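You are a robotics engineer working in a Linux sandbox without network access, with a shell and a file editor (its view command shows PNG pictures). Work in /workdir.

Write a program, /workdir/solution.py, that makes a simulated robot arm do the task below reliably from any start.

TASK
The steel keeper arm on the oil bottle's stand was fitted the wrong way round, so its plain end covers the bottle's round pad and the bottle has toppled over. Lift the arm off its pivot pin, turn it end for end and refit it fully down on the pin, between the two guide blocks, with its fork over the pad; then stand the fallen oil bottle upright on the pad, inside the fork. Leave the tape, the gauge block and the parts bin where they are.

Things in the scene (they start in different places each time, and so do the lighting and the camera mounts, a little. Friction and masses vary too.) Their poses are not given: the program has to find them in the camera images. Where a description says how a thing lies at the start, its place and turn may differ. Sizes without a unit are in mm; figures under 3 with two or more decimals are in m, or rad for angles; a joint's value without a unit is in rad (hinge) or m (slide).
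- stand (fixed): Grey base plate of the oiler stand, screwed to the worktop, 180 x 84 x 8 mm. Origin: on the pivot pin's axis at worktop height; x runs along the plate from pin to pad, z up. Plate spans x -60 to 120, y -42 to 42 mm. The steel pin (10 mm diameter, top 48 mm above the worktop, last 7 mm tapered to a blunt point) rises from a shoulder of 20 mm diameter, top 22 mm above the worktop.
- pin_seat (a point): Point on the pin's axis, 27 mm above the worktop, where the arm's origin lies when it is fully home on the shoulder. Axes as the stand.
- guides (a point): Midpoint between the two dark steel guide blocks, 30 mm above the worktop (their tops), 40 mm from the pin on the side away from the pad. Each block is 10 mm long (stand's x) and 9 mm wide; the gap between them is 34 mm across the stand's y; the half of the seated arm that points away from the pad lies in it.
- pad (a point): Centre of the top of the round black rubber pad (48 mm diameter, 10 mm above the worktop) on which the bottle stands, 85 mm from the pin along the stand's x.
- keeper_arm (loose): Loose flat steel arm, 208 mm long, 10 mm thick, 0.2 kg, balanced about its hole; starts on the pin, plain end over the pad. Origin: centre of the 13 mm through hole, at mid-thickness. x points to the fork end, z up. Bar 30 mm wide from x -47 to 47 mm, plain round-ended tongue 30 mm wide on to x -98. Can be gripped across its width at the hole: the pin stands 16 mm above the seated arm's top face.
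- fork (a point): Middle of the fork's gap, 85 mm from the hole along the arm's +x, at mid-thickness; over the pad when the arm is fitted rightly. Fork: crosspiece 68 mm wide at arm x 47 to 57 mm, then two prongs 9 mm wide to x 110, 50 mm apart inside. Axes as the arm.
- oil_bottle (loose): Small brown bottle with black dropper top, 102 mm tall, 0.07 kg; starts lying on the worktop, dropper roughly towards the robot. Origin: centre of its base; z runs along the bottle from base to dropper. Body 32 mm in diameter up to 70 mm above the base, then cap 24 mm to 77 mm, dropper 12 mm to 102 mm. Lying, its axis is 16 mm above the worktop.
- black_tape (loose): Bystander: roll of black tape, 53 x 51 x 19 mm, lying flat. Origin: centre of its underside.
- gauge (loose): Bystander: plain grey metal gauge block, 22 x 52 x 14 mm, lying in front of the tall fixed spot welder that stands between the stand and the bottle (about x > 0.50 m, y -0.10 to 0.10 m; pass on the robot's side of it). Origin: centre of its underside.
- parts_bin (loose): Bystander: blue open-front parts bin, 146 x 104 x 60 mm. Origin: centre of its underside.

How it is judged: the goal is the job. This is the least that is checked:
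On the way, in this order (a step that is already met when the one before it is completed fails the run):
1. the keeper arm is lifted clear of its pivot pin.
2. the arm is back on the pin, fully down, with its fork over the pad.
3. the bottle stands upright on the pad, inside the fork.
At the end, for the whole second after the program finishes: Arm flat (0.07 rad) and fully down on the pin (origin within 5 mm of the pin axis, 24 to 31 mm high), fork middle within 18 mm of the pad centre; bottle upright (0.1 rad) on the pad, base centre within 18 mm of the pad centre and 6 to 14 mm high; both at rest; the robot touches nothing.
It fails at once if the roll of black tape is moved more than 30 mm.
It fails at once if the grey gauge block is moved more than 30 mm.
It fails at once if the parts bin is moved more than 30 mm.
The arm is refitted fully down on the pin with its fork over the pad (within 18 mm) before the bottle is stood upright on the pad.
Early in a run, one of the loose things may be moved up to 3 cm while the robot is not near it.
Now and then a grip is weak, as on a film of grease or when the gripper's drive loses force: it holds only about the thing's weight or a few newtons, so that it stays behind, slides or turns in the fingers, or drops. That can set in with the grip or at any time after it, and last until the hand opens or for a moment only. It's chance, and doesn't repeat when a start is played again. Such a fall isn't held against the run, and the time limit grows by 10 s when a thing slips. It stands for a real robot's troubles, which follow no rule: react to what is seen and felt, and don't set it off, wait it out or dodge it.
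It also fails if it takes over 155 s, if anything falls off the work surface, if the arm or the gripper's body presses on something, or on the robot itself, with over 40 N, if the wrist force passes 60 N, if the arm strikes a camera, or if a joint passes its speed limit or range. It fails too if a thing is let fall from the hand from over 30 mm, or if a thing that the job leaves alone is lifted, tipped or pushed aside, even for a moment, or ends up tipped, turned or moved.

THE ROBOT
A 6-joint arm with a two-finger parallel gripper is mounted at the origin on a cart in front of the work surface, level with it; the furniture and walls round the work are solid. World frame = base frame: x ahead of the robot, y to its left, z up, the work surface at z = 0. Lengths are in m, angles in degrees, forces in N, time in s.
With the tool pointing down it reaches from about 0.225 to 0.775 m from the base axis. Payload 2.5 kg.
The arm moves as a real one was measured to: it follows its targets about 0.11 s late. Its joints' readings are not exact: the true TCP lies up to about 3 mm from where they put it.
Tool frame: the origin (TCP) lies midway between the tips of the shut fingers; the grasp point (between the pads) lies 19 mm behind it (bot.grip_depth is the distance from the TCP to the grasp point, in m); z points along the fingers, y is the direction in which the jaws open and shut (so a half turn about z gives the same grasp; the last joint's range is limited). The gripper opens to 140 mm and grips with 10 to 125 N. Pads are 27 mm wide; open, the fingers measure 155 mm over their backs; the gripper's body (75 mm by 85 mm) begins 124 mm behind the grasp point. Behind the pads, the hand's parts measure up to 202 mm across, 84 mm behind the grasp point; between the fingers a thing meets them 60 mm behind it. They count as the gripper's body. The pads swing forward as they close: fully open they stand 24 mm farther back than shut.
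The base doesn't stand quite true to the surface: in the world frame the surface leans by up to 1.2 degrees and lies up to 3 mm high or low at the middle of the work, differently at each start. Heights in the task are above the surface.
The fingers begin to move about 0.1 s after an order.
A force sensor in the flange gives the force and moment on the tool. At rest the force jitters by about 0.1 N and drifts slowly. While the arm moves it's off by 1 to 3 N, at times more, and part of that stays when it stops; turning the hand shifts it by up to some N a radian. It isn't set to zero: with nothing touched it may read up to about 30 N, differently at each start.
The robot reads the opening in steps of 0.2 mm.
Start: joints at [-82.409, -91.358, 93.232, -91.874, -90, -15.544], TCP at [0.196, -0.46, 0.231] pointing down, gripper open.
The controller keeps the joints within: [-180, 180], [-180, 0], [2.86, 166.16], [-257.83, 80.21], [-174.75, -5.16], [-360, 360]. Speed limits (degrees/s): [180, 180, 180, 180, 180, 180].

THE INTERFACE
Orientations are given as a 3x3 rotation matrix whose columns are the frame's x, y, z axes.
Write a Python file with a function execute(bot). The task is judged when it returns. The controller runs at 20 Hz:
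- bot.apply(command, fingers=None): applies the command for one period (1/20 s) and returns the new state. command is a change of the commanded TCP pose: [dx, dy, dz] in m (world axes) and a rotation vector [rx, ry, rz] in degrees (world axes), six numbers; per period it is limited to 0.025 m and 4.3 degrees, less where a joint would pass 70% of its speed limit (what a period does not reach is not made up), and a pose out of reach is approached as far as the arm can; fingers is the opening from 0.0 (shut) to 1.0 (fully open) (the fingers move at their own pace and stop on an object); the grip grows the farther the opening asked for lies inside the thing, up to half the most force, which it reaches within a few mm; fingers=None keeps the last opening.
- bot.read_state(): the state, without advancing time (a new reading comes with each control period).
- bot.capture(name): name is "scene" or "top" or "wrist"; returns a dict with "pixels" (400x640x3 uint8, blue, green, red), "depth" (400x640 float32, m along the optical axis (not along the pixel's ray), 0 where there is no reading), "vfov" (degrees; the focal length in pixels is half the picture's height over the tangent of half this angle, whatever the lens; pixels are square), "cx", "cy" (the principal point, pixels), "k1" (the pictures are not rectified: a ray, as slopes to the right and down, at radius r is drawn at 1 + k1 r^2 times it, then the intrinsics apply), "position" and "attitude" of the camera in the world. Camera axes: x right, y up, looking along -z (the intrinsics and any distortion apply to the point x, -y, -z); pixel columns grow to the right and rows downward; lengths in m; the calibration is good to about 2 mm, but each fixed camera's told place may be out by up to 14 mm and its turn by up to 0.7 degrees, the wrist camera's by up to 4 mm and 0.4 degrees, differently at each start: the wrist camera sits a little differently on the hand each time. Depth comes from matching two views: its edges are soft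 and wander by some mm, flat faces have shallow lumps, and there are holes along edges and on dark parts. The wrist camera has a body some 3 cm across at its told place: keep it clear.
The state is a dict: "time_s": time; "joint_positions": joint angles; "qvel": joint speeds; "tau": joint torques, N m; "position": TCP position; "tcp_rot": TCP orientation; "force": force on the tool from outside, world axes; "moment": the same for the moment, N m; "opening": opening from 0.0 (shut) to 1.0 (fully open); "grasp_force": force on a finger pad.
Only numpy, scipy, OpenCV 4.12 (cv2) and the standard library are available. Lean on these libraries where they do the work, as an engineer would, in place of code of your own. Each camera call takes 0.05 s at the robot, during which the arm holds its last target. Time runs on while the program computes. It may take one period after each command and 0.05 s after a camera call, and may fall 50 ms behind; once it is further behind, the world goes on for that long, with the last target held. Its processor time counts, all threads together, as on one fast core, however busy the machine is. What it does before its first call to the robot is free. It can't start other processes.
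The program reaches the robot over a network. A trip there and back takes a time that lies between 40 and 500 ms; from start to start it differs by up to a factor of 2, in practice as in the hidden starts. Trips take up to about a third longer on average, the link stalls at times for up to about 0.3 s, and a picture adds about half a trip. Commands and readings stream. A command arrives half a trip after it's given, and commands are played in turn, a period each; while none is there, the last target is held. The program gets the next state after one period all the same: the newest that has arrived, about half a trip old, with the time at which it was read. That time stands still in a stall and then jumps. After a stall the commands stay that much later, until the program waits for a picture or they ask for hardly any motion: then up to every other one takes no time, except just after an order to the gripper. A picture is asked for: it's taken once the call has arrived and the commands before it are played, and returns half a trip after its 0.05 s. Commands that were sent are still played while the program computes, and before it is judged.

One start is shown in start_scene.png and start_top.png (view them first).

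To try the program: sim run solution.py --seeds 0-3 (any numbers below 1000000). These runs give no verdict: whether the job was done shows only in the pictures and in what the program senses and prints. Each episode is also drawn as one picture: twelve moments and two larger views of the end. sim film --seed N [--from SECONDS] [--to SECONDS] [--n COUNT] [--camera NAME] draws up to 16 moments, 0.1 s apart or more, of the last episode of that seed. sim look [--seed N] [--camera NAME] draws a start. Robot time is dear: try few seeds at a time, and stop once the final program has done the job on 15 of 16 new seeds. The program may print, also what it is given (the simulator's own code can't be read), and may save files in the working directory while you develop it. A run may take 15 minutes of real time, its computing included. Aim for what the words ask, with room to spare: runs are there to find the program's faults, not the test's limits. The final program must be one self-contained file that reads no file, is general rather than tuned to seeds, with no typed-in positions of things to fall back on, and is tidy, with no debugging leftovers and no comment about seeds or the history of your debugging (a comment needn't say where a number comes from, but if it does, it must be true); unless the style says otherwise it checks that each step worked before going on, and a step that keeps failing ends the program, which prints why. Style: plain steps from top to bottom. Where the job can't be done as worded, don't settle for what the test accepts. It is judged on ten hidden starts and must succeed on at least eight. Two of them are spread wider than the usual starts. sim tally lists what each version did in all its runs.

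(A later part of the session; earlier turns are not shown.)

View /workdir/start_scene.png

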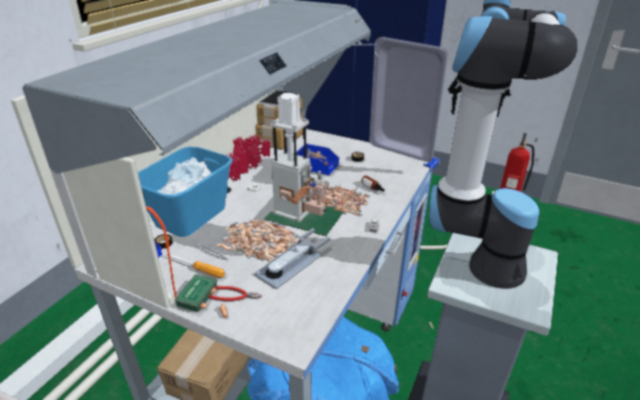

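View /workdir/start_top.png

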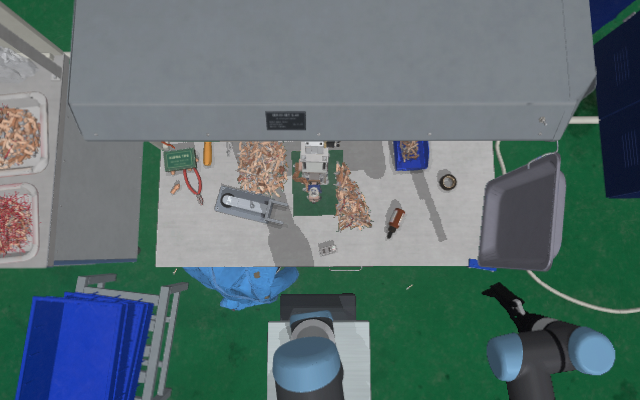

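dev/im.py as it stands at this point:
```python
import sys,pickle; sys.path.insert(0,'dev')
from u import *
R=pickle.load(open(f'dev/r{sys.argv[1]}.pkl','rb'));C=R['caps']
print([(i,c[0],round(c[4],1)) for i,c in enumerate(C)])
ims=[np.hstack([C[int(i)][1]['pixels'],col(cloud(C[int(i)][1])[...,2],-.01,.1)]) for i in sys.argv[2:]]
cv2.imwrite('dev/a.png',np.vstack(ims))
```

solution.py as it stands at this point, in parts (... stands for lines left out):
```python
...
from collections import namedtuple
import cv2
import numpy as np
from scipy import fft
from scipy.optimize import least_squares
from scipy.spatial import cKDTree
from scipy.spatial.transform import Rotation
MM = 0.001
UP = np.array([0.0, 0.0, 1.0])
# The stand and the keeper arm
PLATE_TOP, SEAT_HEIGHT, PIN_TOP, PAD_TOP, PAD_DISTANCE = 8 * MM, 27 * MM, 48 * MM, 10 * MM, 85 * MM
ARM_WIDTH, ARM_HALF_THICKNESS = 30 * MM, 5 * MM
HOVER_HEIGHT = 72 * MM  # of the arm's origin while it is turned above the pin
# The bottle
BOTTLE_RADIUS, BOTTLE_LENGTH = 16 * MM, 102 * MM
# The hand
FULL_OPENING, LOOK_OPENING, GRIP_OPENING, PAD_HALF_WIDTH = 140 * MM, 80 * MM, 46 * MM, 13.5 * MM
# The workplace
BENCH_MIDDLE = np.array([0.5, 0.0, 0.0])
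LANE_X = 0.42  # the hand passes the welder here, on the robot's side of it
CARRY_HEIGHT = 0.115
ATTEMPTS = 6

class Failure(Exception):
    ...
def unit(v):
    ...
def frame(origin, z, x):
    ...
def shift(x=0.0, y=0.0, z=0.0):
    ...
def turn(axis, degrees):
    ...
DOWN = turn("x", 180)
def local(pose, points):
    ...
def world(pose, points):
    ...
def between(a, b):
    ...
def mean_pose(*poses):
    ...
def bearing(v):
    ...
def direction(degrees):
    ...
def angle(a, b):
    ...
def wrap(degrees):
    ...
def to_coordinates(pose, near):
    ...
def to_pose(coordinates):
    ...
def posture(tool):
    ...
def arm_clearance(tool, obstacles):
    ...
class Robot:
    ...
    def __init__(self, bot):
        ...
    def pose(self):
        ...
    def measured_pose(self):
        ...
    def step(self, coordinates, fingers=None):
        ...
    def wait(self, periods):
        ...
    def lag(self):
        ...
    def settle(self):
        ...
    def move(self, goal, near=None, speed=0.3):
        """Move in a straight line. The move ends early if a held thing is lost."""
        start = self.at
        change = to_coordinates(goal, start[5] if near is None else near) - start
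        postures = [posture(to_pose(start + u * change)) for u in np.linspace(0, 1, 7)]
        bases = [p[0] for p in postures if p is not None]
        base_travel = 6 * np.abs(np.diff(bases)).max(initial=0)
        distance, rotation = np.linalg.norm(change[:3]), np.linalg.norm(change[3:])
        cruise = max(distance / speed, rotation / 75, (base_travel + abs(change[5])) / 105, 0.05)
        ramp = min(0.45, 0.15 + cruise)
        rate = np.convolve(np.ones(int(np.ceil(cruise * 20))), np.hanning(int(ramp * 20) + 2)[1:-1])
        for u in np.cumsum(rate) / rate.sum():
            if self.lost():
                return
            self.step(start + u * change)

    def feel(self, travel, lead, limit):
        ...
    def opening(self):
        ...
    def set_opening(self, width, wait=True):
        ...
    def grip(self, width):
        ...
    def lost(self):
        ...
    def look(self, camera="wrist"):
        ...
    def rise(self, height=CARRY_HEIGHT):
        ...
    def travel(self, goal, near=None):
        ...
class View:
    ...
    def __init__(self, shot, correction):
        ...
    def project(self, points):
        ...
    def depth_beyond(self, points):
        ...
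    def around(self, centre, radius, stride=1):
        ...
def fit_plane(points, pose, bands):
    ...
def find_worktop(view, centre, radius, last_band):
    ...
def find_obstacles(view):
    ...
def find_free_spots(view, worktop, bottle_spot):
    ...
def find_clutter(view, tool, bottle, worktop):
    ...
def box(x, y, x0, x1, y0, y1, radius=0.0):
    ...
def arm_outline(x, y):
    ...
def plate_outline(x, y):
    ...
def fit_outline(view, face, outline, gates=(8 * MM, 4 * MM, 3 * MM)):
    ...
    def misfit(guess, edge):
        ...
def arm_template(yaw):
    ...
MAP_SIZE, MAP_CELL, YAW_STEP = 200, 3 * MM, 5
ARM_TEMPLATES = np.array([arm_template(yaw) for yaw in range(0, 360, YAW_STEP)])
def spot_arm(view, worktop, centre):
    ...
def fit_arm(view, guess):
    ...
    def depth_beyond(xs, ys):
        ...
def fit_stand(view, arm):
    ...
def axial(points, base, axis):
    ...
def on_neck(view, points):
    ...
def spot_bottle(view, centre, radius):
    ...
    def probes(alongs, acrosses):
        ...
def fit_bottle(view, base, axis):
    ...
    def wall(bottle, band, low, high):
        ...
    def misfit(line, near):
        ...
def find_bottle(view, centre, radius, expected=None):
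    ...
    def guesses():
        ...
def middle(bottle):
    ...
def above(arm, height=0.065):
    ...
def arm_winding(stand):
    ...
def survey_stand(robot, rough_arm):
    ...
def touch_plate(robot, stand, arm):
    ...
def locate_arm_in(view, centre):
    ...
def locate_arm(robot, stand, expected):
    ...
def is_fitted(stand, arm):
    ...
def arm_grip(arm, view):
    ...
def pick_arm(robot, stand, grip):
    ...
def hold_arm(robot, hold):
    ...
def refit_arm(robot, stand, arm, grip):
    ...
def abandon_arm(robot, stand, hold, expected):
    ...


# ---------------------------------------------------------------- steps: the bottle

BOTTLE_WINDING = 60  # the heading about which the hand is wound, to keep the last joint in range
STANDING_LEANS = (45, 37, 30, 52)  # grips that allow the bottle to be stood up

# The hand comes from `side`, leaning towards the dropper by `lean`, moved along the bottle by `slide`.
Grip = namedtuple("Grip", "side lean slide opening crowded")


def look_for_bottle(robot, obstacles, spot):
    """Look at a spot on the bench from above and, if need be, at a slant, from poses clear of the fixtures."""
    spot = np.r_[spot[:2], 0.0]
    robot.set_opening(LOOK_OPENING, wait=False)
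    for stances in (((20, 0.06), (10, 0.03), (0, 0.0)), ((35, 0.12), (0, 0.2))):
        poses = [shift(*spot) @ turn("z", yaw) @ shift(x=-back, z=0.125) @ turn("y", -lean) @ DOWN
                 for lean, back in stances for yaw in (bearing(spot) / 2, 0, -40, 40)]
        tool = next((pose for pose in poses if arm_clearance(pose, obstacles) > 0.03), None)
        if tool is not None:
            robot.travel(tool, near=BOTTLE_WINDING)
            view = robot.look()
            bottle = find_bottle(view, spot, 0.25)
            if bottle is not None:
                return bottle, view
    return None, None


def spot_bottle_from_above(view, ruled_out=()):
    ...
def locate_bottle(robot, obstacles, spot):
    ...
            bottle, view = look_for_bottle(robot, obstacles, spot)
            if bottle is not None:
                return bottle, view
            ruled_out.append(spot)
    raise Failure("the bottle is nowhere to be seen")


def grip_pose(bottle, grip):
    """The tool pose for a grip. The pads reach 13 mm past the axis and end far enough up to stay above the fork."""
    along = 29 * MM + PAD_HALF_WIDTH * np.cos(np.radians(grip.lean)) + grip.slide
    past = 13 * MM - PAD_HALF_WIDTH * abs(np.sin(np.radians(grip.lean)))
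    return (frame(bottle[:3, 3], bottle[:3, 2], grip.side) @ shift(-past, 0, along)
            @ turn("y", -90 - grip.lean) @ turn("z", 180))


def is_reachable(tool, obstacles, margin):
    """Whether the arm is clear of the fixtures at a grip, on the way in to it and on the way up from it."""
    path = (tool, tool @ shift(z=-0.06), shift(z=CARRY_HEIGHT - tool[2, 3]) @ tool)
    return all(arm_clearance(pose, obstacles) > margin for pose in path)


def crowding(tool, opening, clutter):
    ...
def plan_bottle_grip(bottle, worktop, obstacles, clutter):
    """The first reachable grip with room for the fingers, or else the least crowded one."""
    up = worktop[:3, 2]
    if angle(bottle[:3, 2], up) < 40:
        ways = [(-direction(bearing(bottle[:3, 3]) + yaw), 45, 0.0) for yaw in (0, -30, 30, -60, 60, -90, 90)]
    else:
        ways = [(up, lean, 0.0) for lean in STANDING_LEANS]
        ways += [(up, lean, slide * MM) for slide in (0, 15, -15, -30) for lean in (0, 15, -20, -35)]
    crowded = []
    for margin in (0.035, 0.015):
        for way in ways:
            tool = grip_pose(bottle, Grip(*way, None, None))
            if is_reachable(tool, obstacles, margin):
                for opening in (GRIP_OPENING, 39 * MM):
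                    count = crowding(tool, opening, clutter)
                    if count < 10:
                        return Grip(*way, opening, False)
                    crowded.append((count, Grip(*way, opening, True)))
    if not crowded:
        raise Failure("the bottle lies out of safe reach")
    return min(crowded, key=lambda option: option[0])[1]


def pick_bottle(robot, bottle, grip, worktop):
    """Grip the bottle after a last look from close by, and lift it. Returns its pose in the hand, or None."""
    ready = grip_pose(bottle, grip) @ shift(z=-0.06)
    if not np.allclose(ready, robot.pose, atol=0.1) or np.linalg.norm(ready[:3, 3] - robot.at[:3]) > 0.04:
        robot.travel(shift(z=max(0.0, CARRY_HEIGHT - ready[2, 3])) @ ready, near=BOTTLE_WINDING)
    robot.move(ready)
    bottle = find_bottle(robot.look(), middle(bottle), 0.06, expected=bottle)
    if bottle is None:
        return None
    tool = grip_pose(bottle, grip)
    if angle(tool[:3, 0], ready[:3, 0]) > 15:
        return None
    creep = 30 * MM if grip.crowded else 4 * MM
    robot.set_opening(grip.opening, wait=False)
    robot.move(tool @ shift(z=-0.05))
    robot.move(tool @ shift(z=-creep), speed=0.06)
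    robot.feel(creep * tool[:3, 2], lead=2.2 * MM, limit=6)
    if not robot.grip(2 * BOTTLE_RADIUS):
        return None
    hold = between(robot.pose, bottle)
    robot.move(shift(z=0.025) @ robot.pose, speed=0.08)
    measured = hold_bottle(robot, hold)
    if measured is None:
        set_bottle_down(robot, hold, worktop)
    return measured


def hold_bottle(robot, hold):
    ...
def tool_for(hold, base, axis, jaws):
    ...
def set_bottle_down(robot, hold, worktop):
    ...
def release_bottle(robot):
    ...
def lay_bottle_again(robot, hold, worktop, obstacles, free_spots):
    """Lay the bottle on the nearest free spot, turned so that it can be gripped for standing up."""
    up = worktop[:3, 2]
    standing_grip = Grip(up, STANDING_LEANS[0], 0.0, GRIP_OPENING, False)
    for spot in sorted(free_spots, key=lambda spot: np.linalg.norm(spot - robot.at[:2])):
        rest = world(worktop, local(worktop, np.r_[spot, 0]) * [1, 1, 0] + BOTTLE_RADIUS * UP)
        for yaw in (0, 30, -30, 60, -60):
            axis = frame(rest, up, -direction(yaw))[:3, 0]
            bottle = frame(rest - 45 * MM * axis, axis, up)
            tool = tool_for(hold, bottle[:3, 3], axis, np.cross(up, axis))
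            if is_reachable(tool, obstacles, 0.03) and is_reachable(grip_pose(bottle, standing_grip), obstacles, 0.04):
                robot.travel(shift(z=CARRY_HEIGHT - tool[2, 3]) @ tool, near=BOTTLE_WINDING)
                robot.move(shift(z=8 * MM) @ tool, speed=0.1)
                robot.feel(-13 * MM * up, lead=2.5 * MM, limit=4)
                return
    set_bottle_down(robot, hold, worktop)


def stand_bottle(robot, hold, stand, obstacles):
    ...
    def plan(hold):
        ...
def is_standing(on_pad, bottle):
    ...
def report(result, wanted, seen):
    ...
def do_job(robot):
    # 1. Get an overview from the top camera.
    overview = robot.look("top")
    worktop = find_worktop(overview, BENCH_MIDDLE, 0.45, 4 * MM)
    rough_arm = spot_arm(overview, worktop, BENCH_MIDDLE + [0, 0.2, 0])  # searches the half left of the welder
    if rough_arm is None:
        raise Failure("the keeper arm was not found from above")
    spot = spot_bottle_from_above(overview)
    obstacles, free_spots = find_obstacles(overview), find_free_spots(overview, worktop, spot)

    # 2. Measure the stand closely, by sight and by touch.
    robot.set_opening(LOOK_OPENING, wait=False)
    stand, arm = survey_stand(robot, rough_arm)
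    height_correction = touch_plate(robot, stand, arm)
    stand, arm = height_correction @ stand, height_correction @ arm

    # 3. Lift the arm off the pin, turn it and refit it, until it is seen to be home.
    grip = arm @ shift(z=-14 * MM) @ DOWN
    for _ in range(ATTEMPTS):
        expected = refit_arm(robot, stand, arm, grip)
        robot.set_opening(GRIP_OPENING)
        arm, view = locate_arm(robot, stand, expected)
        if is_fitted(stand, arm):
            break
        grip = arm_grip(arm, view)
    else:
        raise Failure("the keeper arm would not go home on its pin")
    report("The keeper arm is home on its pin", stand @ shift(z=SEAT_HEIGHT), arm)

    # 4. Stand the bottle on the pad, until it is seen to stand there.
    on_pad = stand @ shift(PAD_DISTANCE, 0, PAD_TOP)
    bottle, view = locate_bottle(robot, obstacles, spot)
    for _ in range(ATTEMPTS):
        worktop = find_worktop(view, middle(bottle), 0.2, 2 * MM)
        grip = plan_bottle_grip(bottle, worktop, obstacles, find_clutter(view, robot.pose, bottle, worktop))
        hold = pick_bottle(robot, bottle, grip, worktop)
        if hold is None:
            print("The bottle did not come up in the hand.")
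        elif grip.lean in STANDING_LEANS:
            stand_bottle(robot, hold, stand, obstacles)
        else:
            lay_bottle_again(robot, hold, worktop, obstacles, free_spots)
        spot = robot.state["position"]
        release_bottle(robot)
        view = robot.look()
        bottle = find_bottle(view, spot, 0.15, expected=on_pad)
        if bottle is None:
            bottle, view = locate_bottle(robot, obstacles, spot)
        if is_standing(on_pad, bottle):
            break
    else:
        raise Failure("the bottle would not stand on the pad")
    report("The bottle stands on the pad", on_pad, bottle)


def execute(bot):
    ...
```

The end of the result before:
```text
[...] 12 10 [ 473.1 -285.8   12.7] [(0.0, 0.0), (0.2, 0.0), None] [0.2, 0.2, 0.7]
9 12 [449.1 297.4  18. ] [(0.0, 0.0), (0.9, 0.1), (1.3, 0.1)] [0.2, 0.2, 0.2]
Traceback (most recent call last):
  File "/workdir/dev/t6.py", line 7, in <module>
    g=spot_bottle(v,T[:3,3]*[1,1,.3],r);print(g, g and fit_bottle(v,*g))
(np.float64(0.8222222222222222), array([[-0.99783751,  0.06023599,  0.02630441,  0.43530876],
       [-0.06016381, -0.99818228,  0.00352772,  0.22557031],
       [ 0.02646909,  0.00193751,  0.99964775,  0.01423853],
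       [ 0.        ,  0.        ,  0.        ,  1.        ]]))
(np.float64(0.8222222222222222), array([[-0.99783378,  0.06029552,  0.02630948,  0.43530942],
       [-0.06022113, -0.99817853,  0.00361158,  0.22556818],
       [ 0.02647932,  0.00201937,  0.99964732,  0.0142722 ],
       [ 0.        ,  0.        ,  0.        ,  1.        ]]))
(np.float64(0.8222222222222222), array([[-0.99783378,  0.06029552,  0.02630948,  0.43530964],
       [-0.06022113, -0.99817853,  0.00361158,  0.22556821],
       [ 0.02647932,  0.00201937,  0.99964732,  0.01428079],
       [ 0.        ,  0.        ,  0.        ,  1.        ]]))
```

```bash
cd /workdir; awk 'length>120{print FNR}' solution.py; sim run solution.py --seeds 106,200-206 | grep -v drawn
```

```text
seed 106: ran (71.28 s, 1.29 s of it while the program computed)
  peaks (forces smoothed over 0.04 s; joint_speed as a share of its limit): {'wrist_N': 29.41, 'joint_speed': 0.67}
  printed:
    The grip feels weak; gripping again.
    The keeper arm is home on its pin: 0.4 mm off centre, -0.2 mm in height, leaning 0.1 degrees.
    The bottle stands on the pad: 1.4 mm off centre, +1.8 mm in height, leaning 1.1 degrees.
seed 200: ran (99.14 s, 1.33 s of it while the program computed)
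  peaks (forces smoothed over 0.04 s; joint_speed as a share of its limit): {'wrist_N': 32.84, 'joint_speed': 0.66}
  printed:
    The keeper arm is home on its pin: 0.5 mm off centre, +0.0 mm in height, leaning 0.1 degrees.
    The bottle stands on the pad: 0.5 mm off centre, +1.2 mm in height, leaning 0.2 degrees.
seed 201: ran (67.53 s, 1.27 s of it while the program computed)
  peaks (forces smoothed over 0.04 s; joint_speed as a share of its limit): {'wrist_N': 26.61, 'joint_speed': 0.69}
  printed:
    The keeper arm is home on its pin: 0.5 mm off centre, +0.2 mm in height, leaning 0.1 degrees.
    The bottle stands on the pad: 1.7 mm off centre, +2.1 mm in height, leaning 1.0 degrees.
seed 202: ran (77.07 s, 1.07 s of it while the program computed)
  peaks (forces smoothed over 0.04 s; joint_speed as a share of its limit): {'wrist_N': 31.45, 'joint_speed': 0.67}
  printed:
    The keeper arm is home on its pin: 0.6 mm off centre, +0.1 mm in height, leaning 0.0 degrees.
    The bottle stands on the pad: 1.3 mm off centre, +1.5 mm in height, leaning 1.5 degrees.
seed 203: ran (72.24 s, 1.03 s of it while the program computed)
  peaks (forces smoothed over 0.04 s; joint_speed as a share of its limit): {'wrist_N': 31.31, 'joint_speed': 0.66}
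  printed:
    The keeper arm is home on its pin: 0.1 mm off centre, -0.0 mm in height, leaning 0.1 degrees.
    The bottle stands on the pad: 1.1 mm off centre, +1.7 mm in height, leaning 0.8 degrees.
seed 204: ran (70.93 s, 1.03 s of it while the program computed)
  peaks (forces smoothed over 0.04 s; joint_speed as a share of its limit): {'wrist_N': 27.01, 'joint_speed': 0.61}
  printed:
    The keeper arm is home on its pin: 0.6 mm off centre, +0.2 mm in height, leaning 0.1 degrees.
    The bottle stands on the pad: 1.3 mm off centre, +1.7 mm in height, leaning 0.4 degrees.
seed 205: ran (70.58 s, 1.19 s of it while the program computed)
  peaks (forces smoothed over 0.04 s; joint_speed as a share of its limit): {'wrist_N': 25.87, 'joint_speed': 0.7}
  printed:
    The keeper arm is home on its pin: 0.4 mm off centre, -0.9 mm in height, leaning 0.1 degrees.
    The bottle stands on the pad: 1.2 mm off centre, -0.0 mm in height, leaning 0.6 degrees.
seed 206: ran (76.3 s, 1.0 s of it while the program computed)
  peaks (forces smoothed over 0.04 s; joint_speed as a share of its limit): {'wrist_N': 28.35, 'joint_speed': 0.69}
  printed:
    The keeper arm is home on its pin: 0.4 mm off centre, -0.2 mm in height, leaning 0.3 degrees.
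    The bottle stands on the pad: 1.0 mm off centre, +1.2 mm in height, leaning 0.4 degrees.
8 run
```

```bash
cd /workdir; python3 - <<'E'
import pickle,numpy as np
np.set_printoptions(precision=2,suppress=True,linewidth=200)
for k in (1,2,3,4,5,6,9,10):
  L=pickle.load(open(f'dev/r{k}.pkl','rb'))['log']
  V=np.array([s['qvel'] for _,s,_ in L]);i=np.abs(V).max(1).argmax()
  print(k,np.abs(V).max(0),L[i][1]['time_s'],L[i][1]['position'],L[i][0],'end drift',(L[-1][0][:3]-L[-1][1]['position'])*1e3)
E
ls pics | tail -12; python3 - <<'E'
import cv2,glob,numpy as np
ims=[cv2.imread(sorted(glob.glob(f'/workdir/pics/film_*_{s}.png'))[-1])[675:] for s in (106,200,201,202,203,204,205,206)]
cv2.imwrite('/workdir/dev/a.png',cv2.resize(np.vstack([np.hstack(ims[i:i+2]) for i in range(0,8,2)]),None,fx=.8,fy=.8))
E
```

View /workdir/dev/a.png

```text
1 [ 59.5   38.41  66.29 122.62  75.77  74.59] 64.0083 [0.43 0.31 0.11] [  0.43   0.34   0.1   28.05 -36.22 218.21] end drift [-0.05 -0.04 -0.13]
2 [ 42.49  33.87  80.89 123.64  43.16  74.6 ] 75.175 [0.49 0.27 0.11] [  0.51   0.3    0.1   23.34 -38.29 209.61] end drift [-0.08 -0.02 -0.15]
3 [ 46.47  35.91  56.24 124.47  69.37  74.58] 76.6667 [0.51 0.27 0.11] [  0.56   0.29   0.1   21.33 -39.25 207.59] end drift [-0.06 -0.02 -0.12]
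4 [ 38.23  33.6   60.46 122.57  46.67  85.55] 86.6667 [0.43 0.22 0.11] [  0.44   0.23   0.1    5.52 -43.6  187.32] end drift [0.05 0.04 0.02]
5 [ 50.9   85.43  66.94 118.74  70.31  98.86] 117.1583 [0.44 0.24 0.11] [  0.46   0.27   0.11  22.09 -38.42 210.27] end drift [ 0.01 -0.01 -0.  ]
6 [ 68.91  87.48  66.96 123.32  78.08 101.49] 71.9917 [ 0.49 -0.25  0.11] [  0.41  -0.2    0.12  -0.    -0.   -38.71] end drift [ 0.01 -0.02  0.  ]
9 [ 41.41  32.2   56.81 123.48  32.86  74.58] 73.4583 [ 0.51 -0.22  0.11] [  0.42  -0.2    0.12  -0.    -0.   -30.3 ] end drift [-3.1   0.92  0.17]
10 [ 37.64  39.95  60.86 123.46  27.52  76.77] 76.3333 [0.41 0.29 0.11] [  0.4    0.33   0.11  16.13 -40.89 199.04] end drift [-1.25  1.13  0.14]
film_35_202.png
film_35_203.png
film_35_204.png
film_35_205.png
film_35_206.png
film_6_0.png
film_6_3.png
film_7_0.png
look_1.png
look_2.png
look_3.png
look_4.png
```

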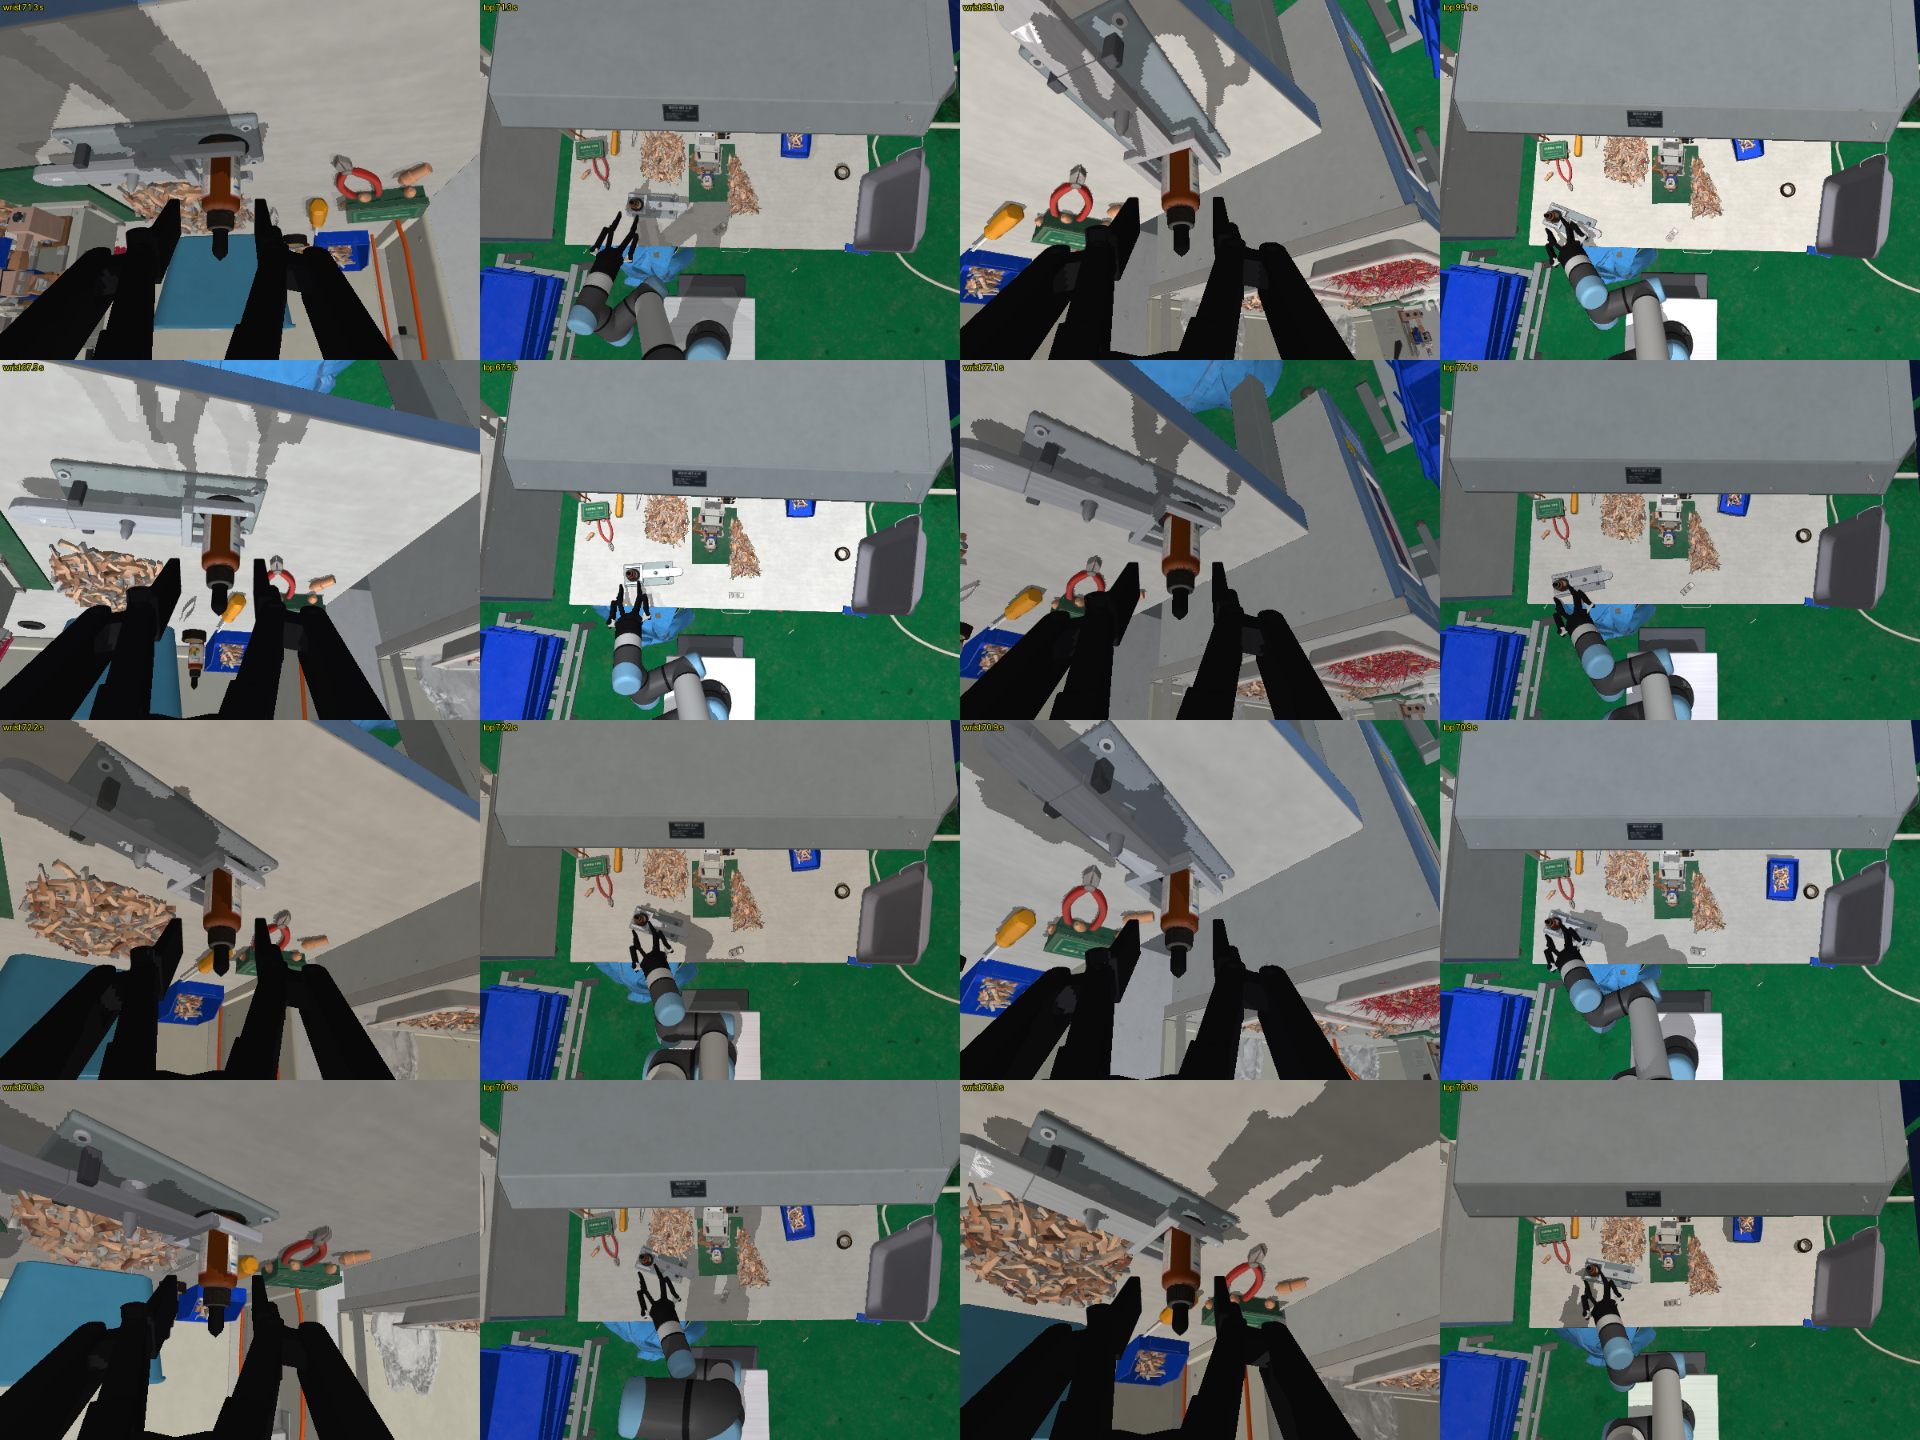

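```bash
cd /workdir; python3 - <<'E'
s=open('solution.py').read()
def rep(a,b):
    global s
    assert s.count(a)==1,(a,s.count(a)); s=s.replace(a,b)
rep('''        distance, rotation = np.linalg.norm(change[:3]), np.linalg.norm(change[3:])
        cruise = max(distance / speed, rotation / 75, (base_travel + abs(change[5])) / 105, 0.05)
''','''        distance, lean, rotation = (np.linalg.norm(part) for part in (change[:3], change[3:5], change[3:]))
        # The controller drops any motion beyond its limits, so the move is timed to stay within them.
        cruise = max(distance / speed, lean / 40, rotation / 75, (base_travel + abs(change[5])) / 105, 0.05)
''')
rep("BENCH_MIDDLE + [0, 0.2, 0])","BENCH_MIDDLE + [0, 0.26, 0])")
open('solution.py','w').write(s)
E
sim run solution.py --seeds 300-307 | grep -v drawn
```

```text
seed 300: ran (76.33 s, 0.75 s of it while the program computed)
  peaks (forces smoothed over 0.04 s; joint_speed as a share of its limit): {'wrist_N': 35.19, 'joint_speed': 0.46}
  printed:
    The keeper arm is home on its pin: 0.3 mm off centre, -1.2 mm in height, leaning 0.3 degrees.
    The bottle stands on the pad: 1.2 mm off centre, +1.1 mm in height, leaning 2.1 degrees.
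seed 301: ran (77.73 s, 1.02 s of it while the program computed)
  peaks (forces smoothed over 0.04 s; joint_speed as a share of its limit): {'wrist_N': 25.38, 'joint_speed': 0.53}
  printed:
    The keeper arm is home on its pin: 0.8 mm off centre, +0.0 mm in height, leaning 0.1 degrees.
    The bottle stands on the pad: 1.1 mm off centre, +1.7 mm in height, leaning 0.4 degrees.
seed 302: ran (78.52 s, 0.96 s of it while the program computed)
  peaks (forces smoothed over 0.04 s; joint_speed as a share of its limit): {'wrist_N': 32.14, 'joint_speed': 0.42}
  printed:
    The keeper arm is home on its pin: 0.5 mm off centre, +0.1 mm in height, leaning 0.1 degrees.
    The bottle stands on the pad: 1.1 mm off centre, +1.8 mm in height, leaning 0.7 degrees.
seed 303: ran (77.43 s, 1.32 s of it while the program computed)
  peaks (forces smoothed over 0.04 s; joint_speed as a share of its limit): {'wrist_N': 32.69, 'joint_speed': 0.43}
  printed:
    The keeper arm is home on its pin: 0.4 mm off centre, -0.1 mm in height, leaning 0.0 degrees.
    The bottle stands on the pad: 1.5 mm off centre, -1.0 mm in height, leaning 2.4 degrees.
seed 304: ran (76.11 s, 0.91 s of it while the program computed)
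  peaks (forces smoothed over 0.04 s; joint_speed as a share of its limit): {'wrist_N': 32.43, 'joint_speed': 0.41}
  printed:
    The keeper arm is home on its pin: 0.5 mm off centre, +0.1 mm in height, leaning 0.1 degrees.
    The bottle stands on the pad: 1.0 mm off centre, +1.5 mm in height, leaning 0.8 degrees.
seed 305: ran (69.99 s, 0.74 s of it while the program computed)
  peaks (forces smoothed over 0.04 s; joint_speed as a share of its limit): {'wrist_N': 32.98, 'joint_speed': 0.45}
  printed:
    The keeper arm is home on its pin: 0.3 mm off centre, +0.2 mm in height, leaning 0.1 degrees.
    The bottle stands on the pad: 1.5 mm off centre, +2.3 mm in height, leaning 1.7 degrees.
seed 306: ran (68.17 s, 1.05 s of it while the program computed)
  peaks (forces smoothed over 0.04 s; joint_speed as a share of its limit): {'wrist_N': 32.2, 'joint_speed': 0.42}
  printed:
    The keeper arm is home on its pin: 0.7 mm off centre, +0.1 mm in height, leaning 0.2 degrees.
    The bottle stands on the pad: 1.2 mm off centre, +2.7 mm in height, leaning 0.8 degrees.
seed 307: ran (51.59 s, 0.92 s of it while the program computed)
  peaks (forces smoothed over 0.04 s; joint_speed as a share of its limit): {'wrist_N': 27.6, 'joint_speed': 0.41}
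  printed:
    The keeper arm is home on its pin: 0.5 mm off centre, +0.1 mm in height, leaning 0.1 degrees.
    Stopped: the bottle lies out of safe reach.
8 run
```

```bash
cd /workdir; cat solution.py dev/wrap.py > dev/run.py; sim run dev/run.py --seeds 307 | tail -8; python3 dev/im.py 13 0 -1
```

View /workdir/dev/a.png

```text
    27.5 hold_arm <[ -0.41   0.1  -10.49] x-0.6 z[ -0.4    0.04 -57.3 ]> 
    39.2 feel None went 28.0 of 28.0
    39.2 refit_arm <[496.29 230.62  32.02] x116.2 z[ 0.78 -0.72 57.29]> 
    43.2 locate_arm <[495.86 230.43  32.23] x115.9 z[ 0.76 -0.7  57.29]>  
    43.2 is_fitted True <[ 0.02  0.47 27.2 ] x-0.3 z[ 0.03  0.   57.3 ]>
    48.8 locate_bottle <[ 549.97 -461.45   11.04] x102.5 z[-54.8  -16.72   1.08]>  
seed 307 drawn, picture: /workdir/pics/film_44_307.png
1 run
[(0, 'top', 0.0), (1, 'wrist', 7.4), (2, 'wrist', 11.4), (3, 'wrist', 22.3), (4, 'wrist', 26.6), (5, 'wrist', 42.2), (6, 'wrist', 47.7)]
```

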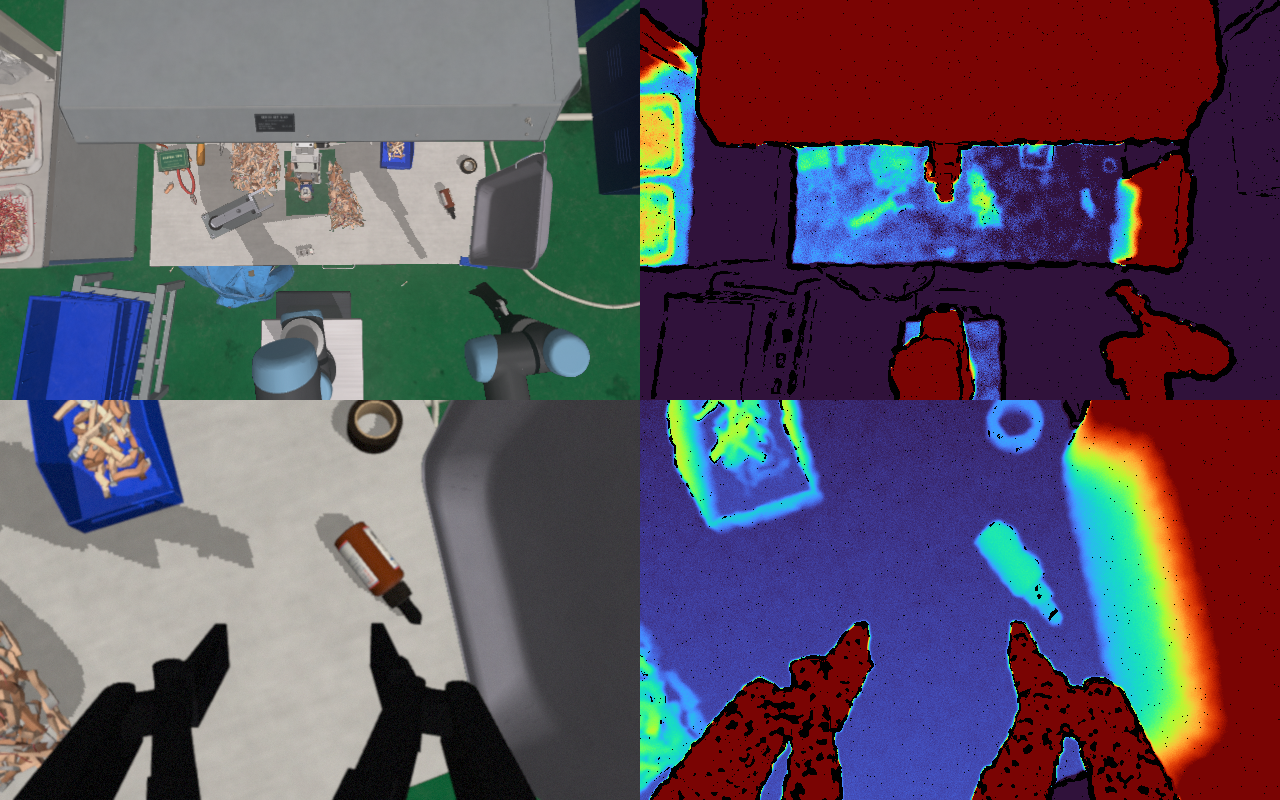

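```bash
cd /workdir; python3 - <<'E'
s=open('solution.py').read()
def rep(a,b):
    global s
    assert s.count(a)==1,(a,s.count(a)); s=s.replace(a,b)
def cut(a,b,new):
    global s
    i=s.index(a);j=s.index(b,i); s=s[:i]+new+s[j:]
cut("# The hand comes from `side`","\n\ndef look_for_bottle",'''# The hand comes from `side`, leaning towards the dropper by `lean` and sideways by `roll`, moved along by `slide`.
Grip = namedtuple("Grip", "side lean roll slide opening crowded", defaults=(0, 0.0, GRIP_OPENING, False))
''')
cut("def grip_pose","def is_reachable",'''def grip_pose(bottle, grip):
    """The tool pose for a grip: as deep as the worktop allows, and far enough from the base to stay above the fork."""
    lean, roll = np.radians([grip.lean, grip.roll])
    along = 29 * MM + PAD_HALF_WIDTH * np.cos(lean) + grip.slide
    past_axis = 13 * MM - PAD_HALF_WIDTH * abs(np.sin(lean)) - (grip.opening / 2 + 6 * MM) * abs(np.sin(roll))
    return (frame(bottle[:3, 3], bottle[:3, 2], grip.side) @ turn("z", grip.roll) @ shift(-past_axis, 0, along)
            @ turn("y", -90 - grip.lean) @ turn("z", 180))


''')
cut("        ways = [(-direction","    if not crowded:",'''        ways = [Grip(-direction(bearing(bottle[:3, 3]) + yaw), 45) for yaw in (0, -30, 30, -60, 60, -90, 90)]
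    else:
        ways = [Grip(up, lean) for lean in STANDING_LEANS]
        ways += [Grip(up, lean, roll, slide * MM, GRIP_OPENING if abs(roll) < 10 else NARROW_OPENING)
                 for slide in (0, 15, -15, -30) for roll in (0, 7, -7, 13, -13, 19, -19)
                 for lean in (0, 15, 27, -20, -35)]
    crowded = []
    for margin in (0.035, 0.02, 0.005):
        for way in ways:
            if is_reachable(grip_pose(bottle, way), obstacles, margin):
                for grip in (way, way._replace(opening=NARROW_OPENING)):
                    count = crowding(grip_pose(bottle, grip), grip.opening, clutter)
                    if count < 10:
                        return grip
                    crowded.append((count, grip._replace(crowded=True)))
''')
rep("FULL_OPENING, LOOK_OPENING, GRIP_OPENING, PAD_HALF_WIDTH = 140 * MM, 80 * MM, 46 * MM, 13.5 * MM","FULL_OPENING, LOOK_OPENING, GRIP_OPENING, NARROW_OPENING = 140 * MM, 80 * MM, 46 * MM, 39 * MM\nPAD_HALF_WIDTH = 13.5 * MM")
rep("Grip(up, STANDING_LEANS[0], 0.0, GRIP_OPENING, False)","Grip(up, STANDING_LEANS[0])")
rep('''    ready = grip_pose(bottle, grip) @ shift(z=-0.06)
''','''    ready = grip_pose(bottle, grip) @ shift(z=-0.06)
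    robot.set_opening(GRIP_OPENING + 6 * MM, wait=False)
''')
open('solution.py','w').write(s)
E
cat > dev/t12.py <<'E'
import sys,pickle,time; sys.path.insert(0,'.')
from solution import *
R=pickle.load(open('dev/r13.pkl','rb'));ob=find_obstacles(View(R['caps'][0][1],np.eye(4)))
n,c,T,C,t=R['caps'][6];v=View(c,T@C@np.linalg.inv(T));b=find_bottle(v,T[:3,3]*[1,1,0],.25);w=find_worktop(v,middle(b),.2,.002)
t=time.time();g=plan_bottle_grip(b,w,ob,find_clutter(v,T,b,w));print(g,time.time()-t,arm_clearance(grip_pose(b,g),ob))
P=grip_pose(b,g);print(local(w,world(P,np.array([(x,y,0) for x in(-.0135,.0135) for y in(-1,1)])*[1,g.opening/2+.007,1]))[:,2])
def look(spot):
  for k,stances in enumerate((((20, 0.06), (10, 0.03), (0, 0.0)), ((35, 0.12), (0, 0.2)))):
    poses = [shift(*spot) @ turn("z", yaw) @ shift(x=-back, z=0.125) @ turn("y", -lean) @ DOWN for lean, back in stances for yaw in (bearing(spot) / 2, 0, -40, 40)]
    if any(arm_clearance(p,ob)>.03 for p in poses): return str(k)
  return 'X'
for yaw in(-45,-15,15,45):
  print('yaw',yaw)
  for x in(.38,.44,.5,.56,.62,.68):
    o=[]
    for y in(-.18,-.26,-.34,-.4,-.44,-.47,-.5):
      a=-direction(yaw);B=frame(np.array([x,y,.012])-.035*a,a,UP);t=time.time()
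      try: g=plan_bottle_grip(B,np.eye(4),ob,np.zeros((0,3)));P=grip_pose(B,g);s=f'{g.lean}/{g.roll}/{min(arm_clearance(q,ob) for q in(P,P@shift(z=-.06),shift(z=.1)@P))*1e3:.0f}'
      except Failure: s='FAIL'
      o.append(f'{look(np.array([x,y,0]))}:{s}'.ljust(14))
    print(x,*o,round(time.time()-t,1))
E
OMP_NUM_THREADS=1 python3 dev/t12.py
```

```text
Grip(side=array([ 0.01756077, -0.00724336,  0.99981956]), lean=0, roll=19, slide=0.0, opening=0.039, crowded=False) 0.11634349822998047 0.046921809598866195
[0.00377485 0.02102981 0.00366132 0.02091628]
yaw -45
0.38 0:0/0/inf      0:30/0/inf     0:37/0/inf     0:37/0/72      0:45/0/38      1:27/19/24     1:FAIL         0.4
0.44 0:37/0/inf     0:37/0/inf     0:45/0/inf     0:45/0/92      0:45/0/57      1:27/7/41      1:15/19/35     0.1
0.5 0:45/0/inf     0:45/0/inf     0:45/0/inf     0:45/0/inf     0:45/0/95      0:45/0/68      1:45/0/40      0.0
0.56 0:45/0/67      0:45/0/inf     0:45/0/inf     0:45/0/inf     0:45/0/91      0:45/0/64      1:45/0/40      0.0
0.62 0:45/0/42      0:45/0/76      0:45/0/75      0:45/0/98      0:45/0/77      0:45/0/47      1:52/0/21      0.2
0.68 1:27/-13/47    1:45/0/27      1:27/-19/41    1:45/0/54      1:45/0/66      1:45/0/61      1:45/0/35      0.0
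yaw -15
0.38 0:0/0/inf      0:30/0/inf     0:45/0/inf     0:45/0/51      0:-20/19/38    1:-20/19/25    1:0/19/5       0.4
0.44 0:30/0/inf     0:37/0/inf     0:45/0/inf     0:45/0/57      0:0/7/54       1:0/13/37      1:0/13/8       0.3
0.5 0:37/0/inf     0:45/0/inf     0:45/0/inf     0:45/0/73      0:45/0/35      0:15/7/40      1:27/13/22     0.2
0.56 0:45/0/inf     0:45/0/inf     0:45/0/inf     0:45/0/93      0:45/0/51      0:27/7/41      1:27/19/37     0.1
0.62 0:45/0/120     0:45/0/85      0:45/0/113     0:45/0/92      0:45/0/52      0:27/19/39     1:27/19/9      0.3
0.68 1:45/0/71      1:52/0/33      1:45/0/52      1:45/0/73      1:45/0/48      1:45/0/28      1:27/13/22     0.2
yaw 15
0.38 0:45/0/inf     0:45/0/inf     0:45/0/75      0:-20/0/48     0:-20/13/38    1:-20/13/46    1:-20/19/24    0.3
0.44 0:45/0/inf     0:45/0/inf     0:45/0/60      0:0/0/49       0:0/7/49       1:0/19/39      1:-20/19/24    0.2
0.5 0:45/0/inf     0:45/0/inf     0:45/0/51      0:0/7/61       0:0/13/59      0:0/13/36      1:0/19/23      0.3
0.56 0:45/0/inf     0:45/0/inf     0:30/0/40      0:15/7/54      0:15/13/50     0:15/19/36     1:15/19/13     0.4
0.62 0:45/0/111     0:45/0/85      0:37/0/39      0:27/13/56     0:27/19/47     0:15/19/22     1:15/19/5      0.5
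0.68 1:45/0/50      1:52/0/33      1:45/0/40      1:27/19/37     1:27/19/23     1:15/19/13     1:FAIL         0.5
yaw 45
0.38 0:45/0/inf     0:45/0/79      0:0/0/89       0:-20/0/65     0:-35/0/53     1:-35/0/44     1:-35/7/43     0.1
0.44 0:45/0/86      0:30/0/35      0:0/0/inf      0:0/0/45       0:-20/0/37     1:-20/7/43     1:-35/13/36    0.0
0.5 0:45/0/53      0:0/0/66       0:0/0/63       0:0/7/58       0:0/13/60      0:0/19/37      1:-20/19/41    0.2
0.56 0:45/0/47      0:30/0/52      0:15/7/57      0:0/13/55      0:0/19/53      0:0/19/39      1:0/19/10      0.7
0.62 0:45/0/72      0:27/7/60      0:15/13/41     0:15/19/38     0:0/19/22      0:0/19/19      1:-35/19/5     0.7
0.68 1:27/19/38     1:27/7/21      1:27/19/38     1:15/19/21     1:FAIL         1:FAIL         1:FAIL         0.7
```

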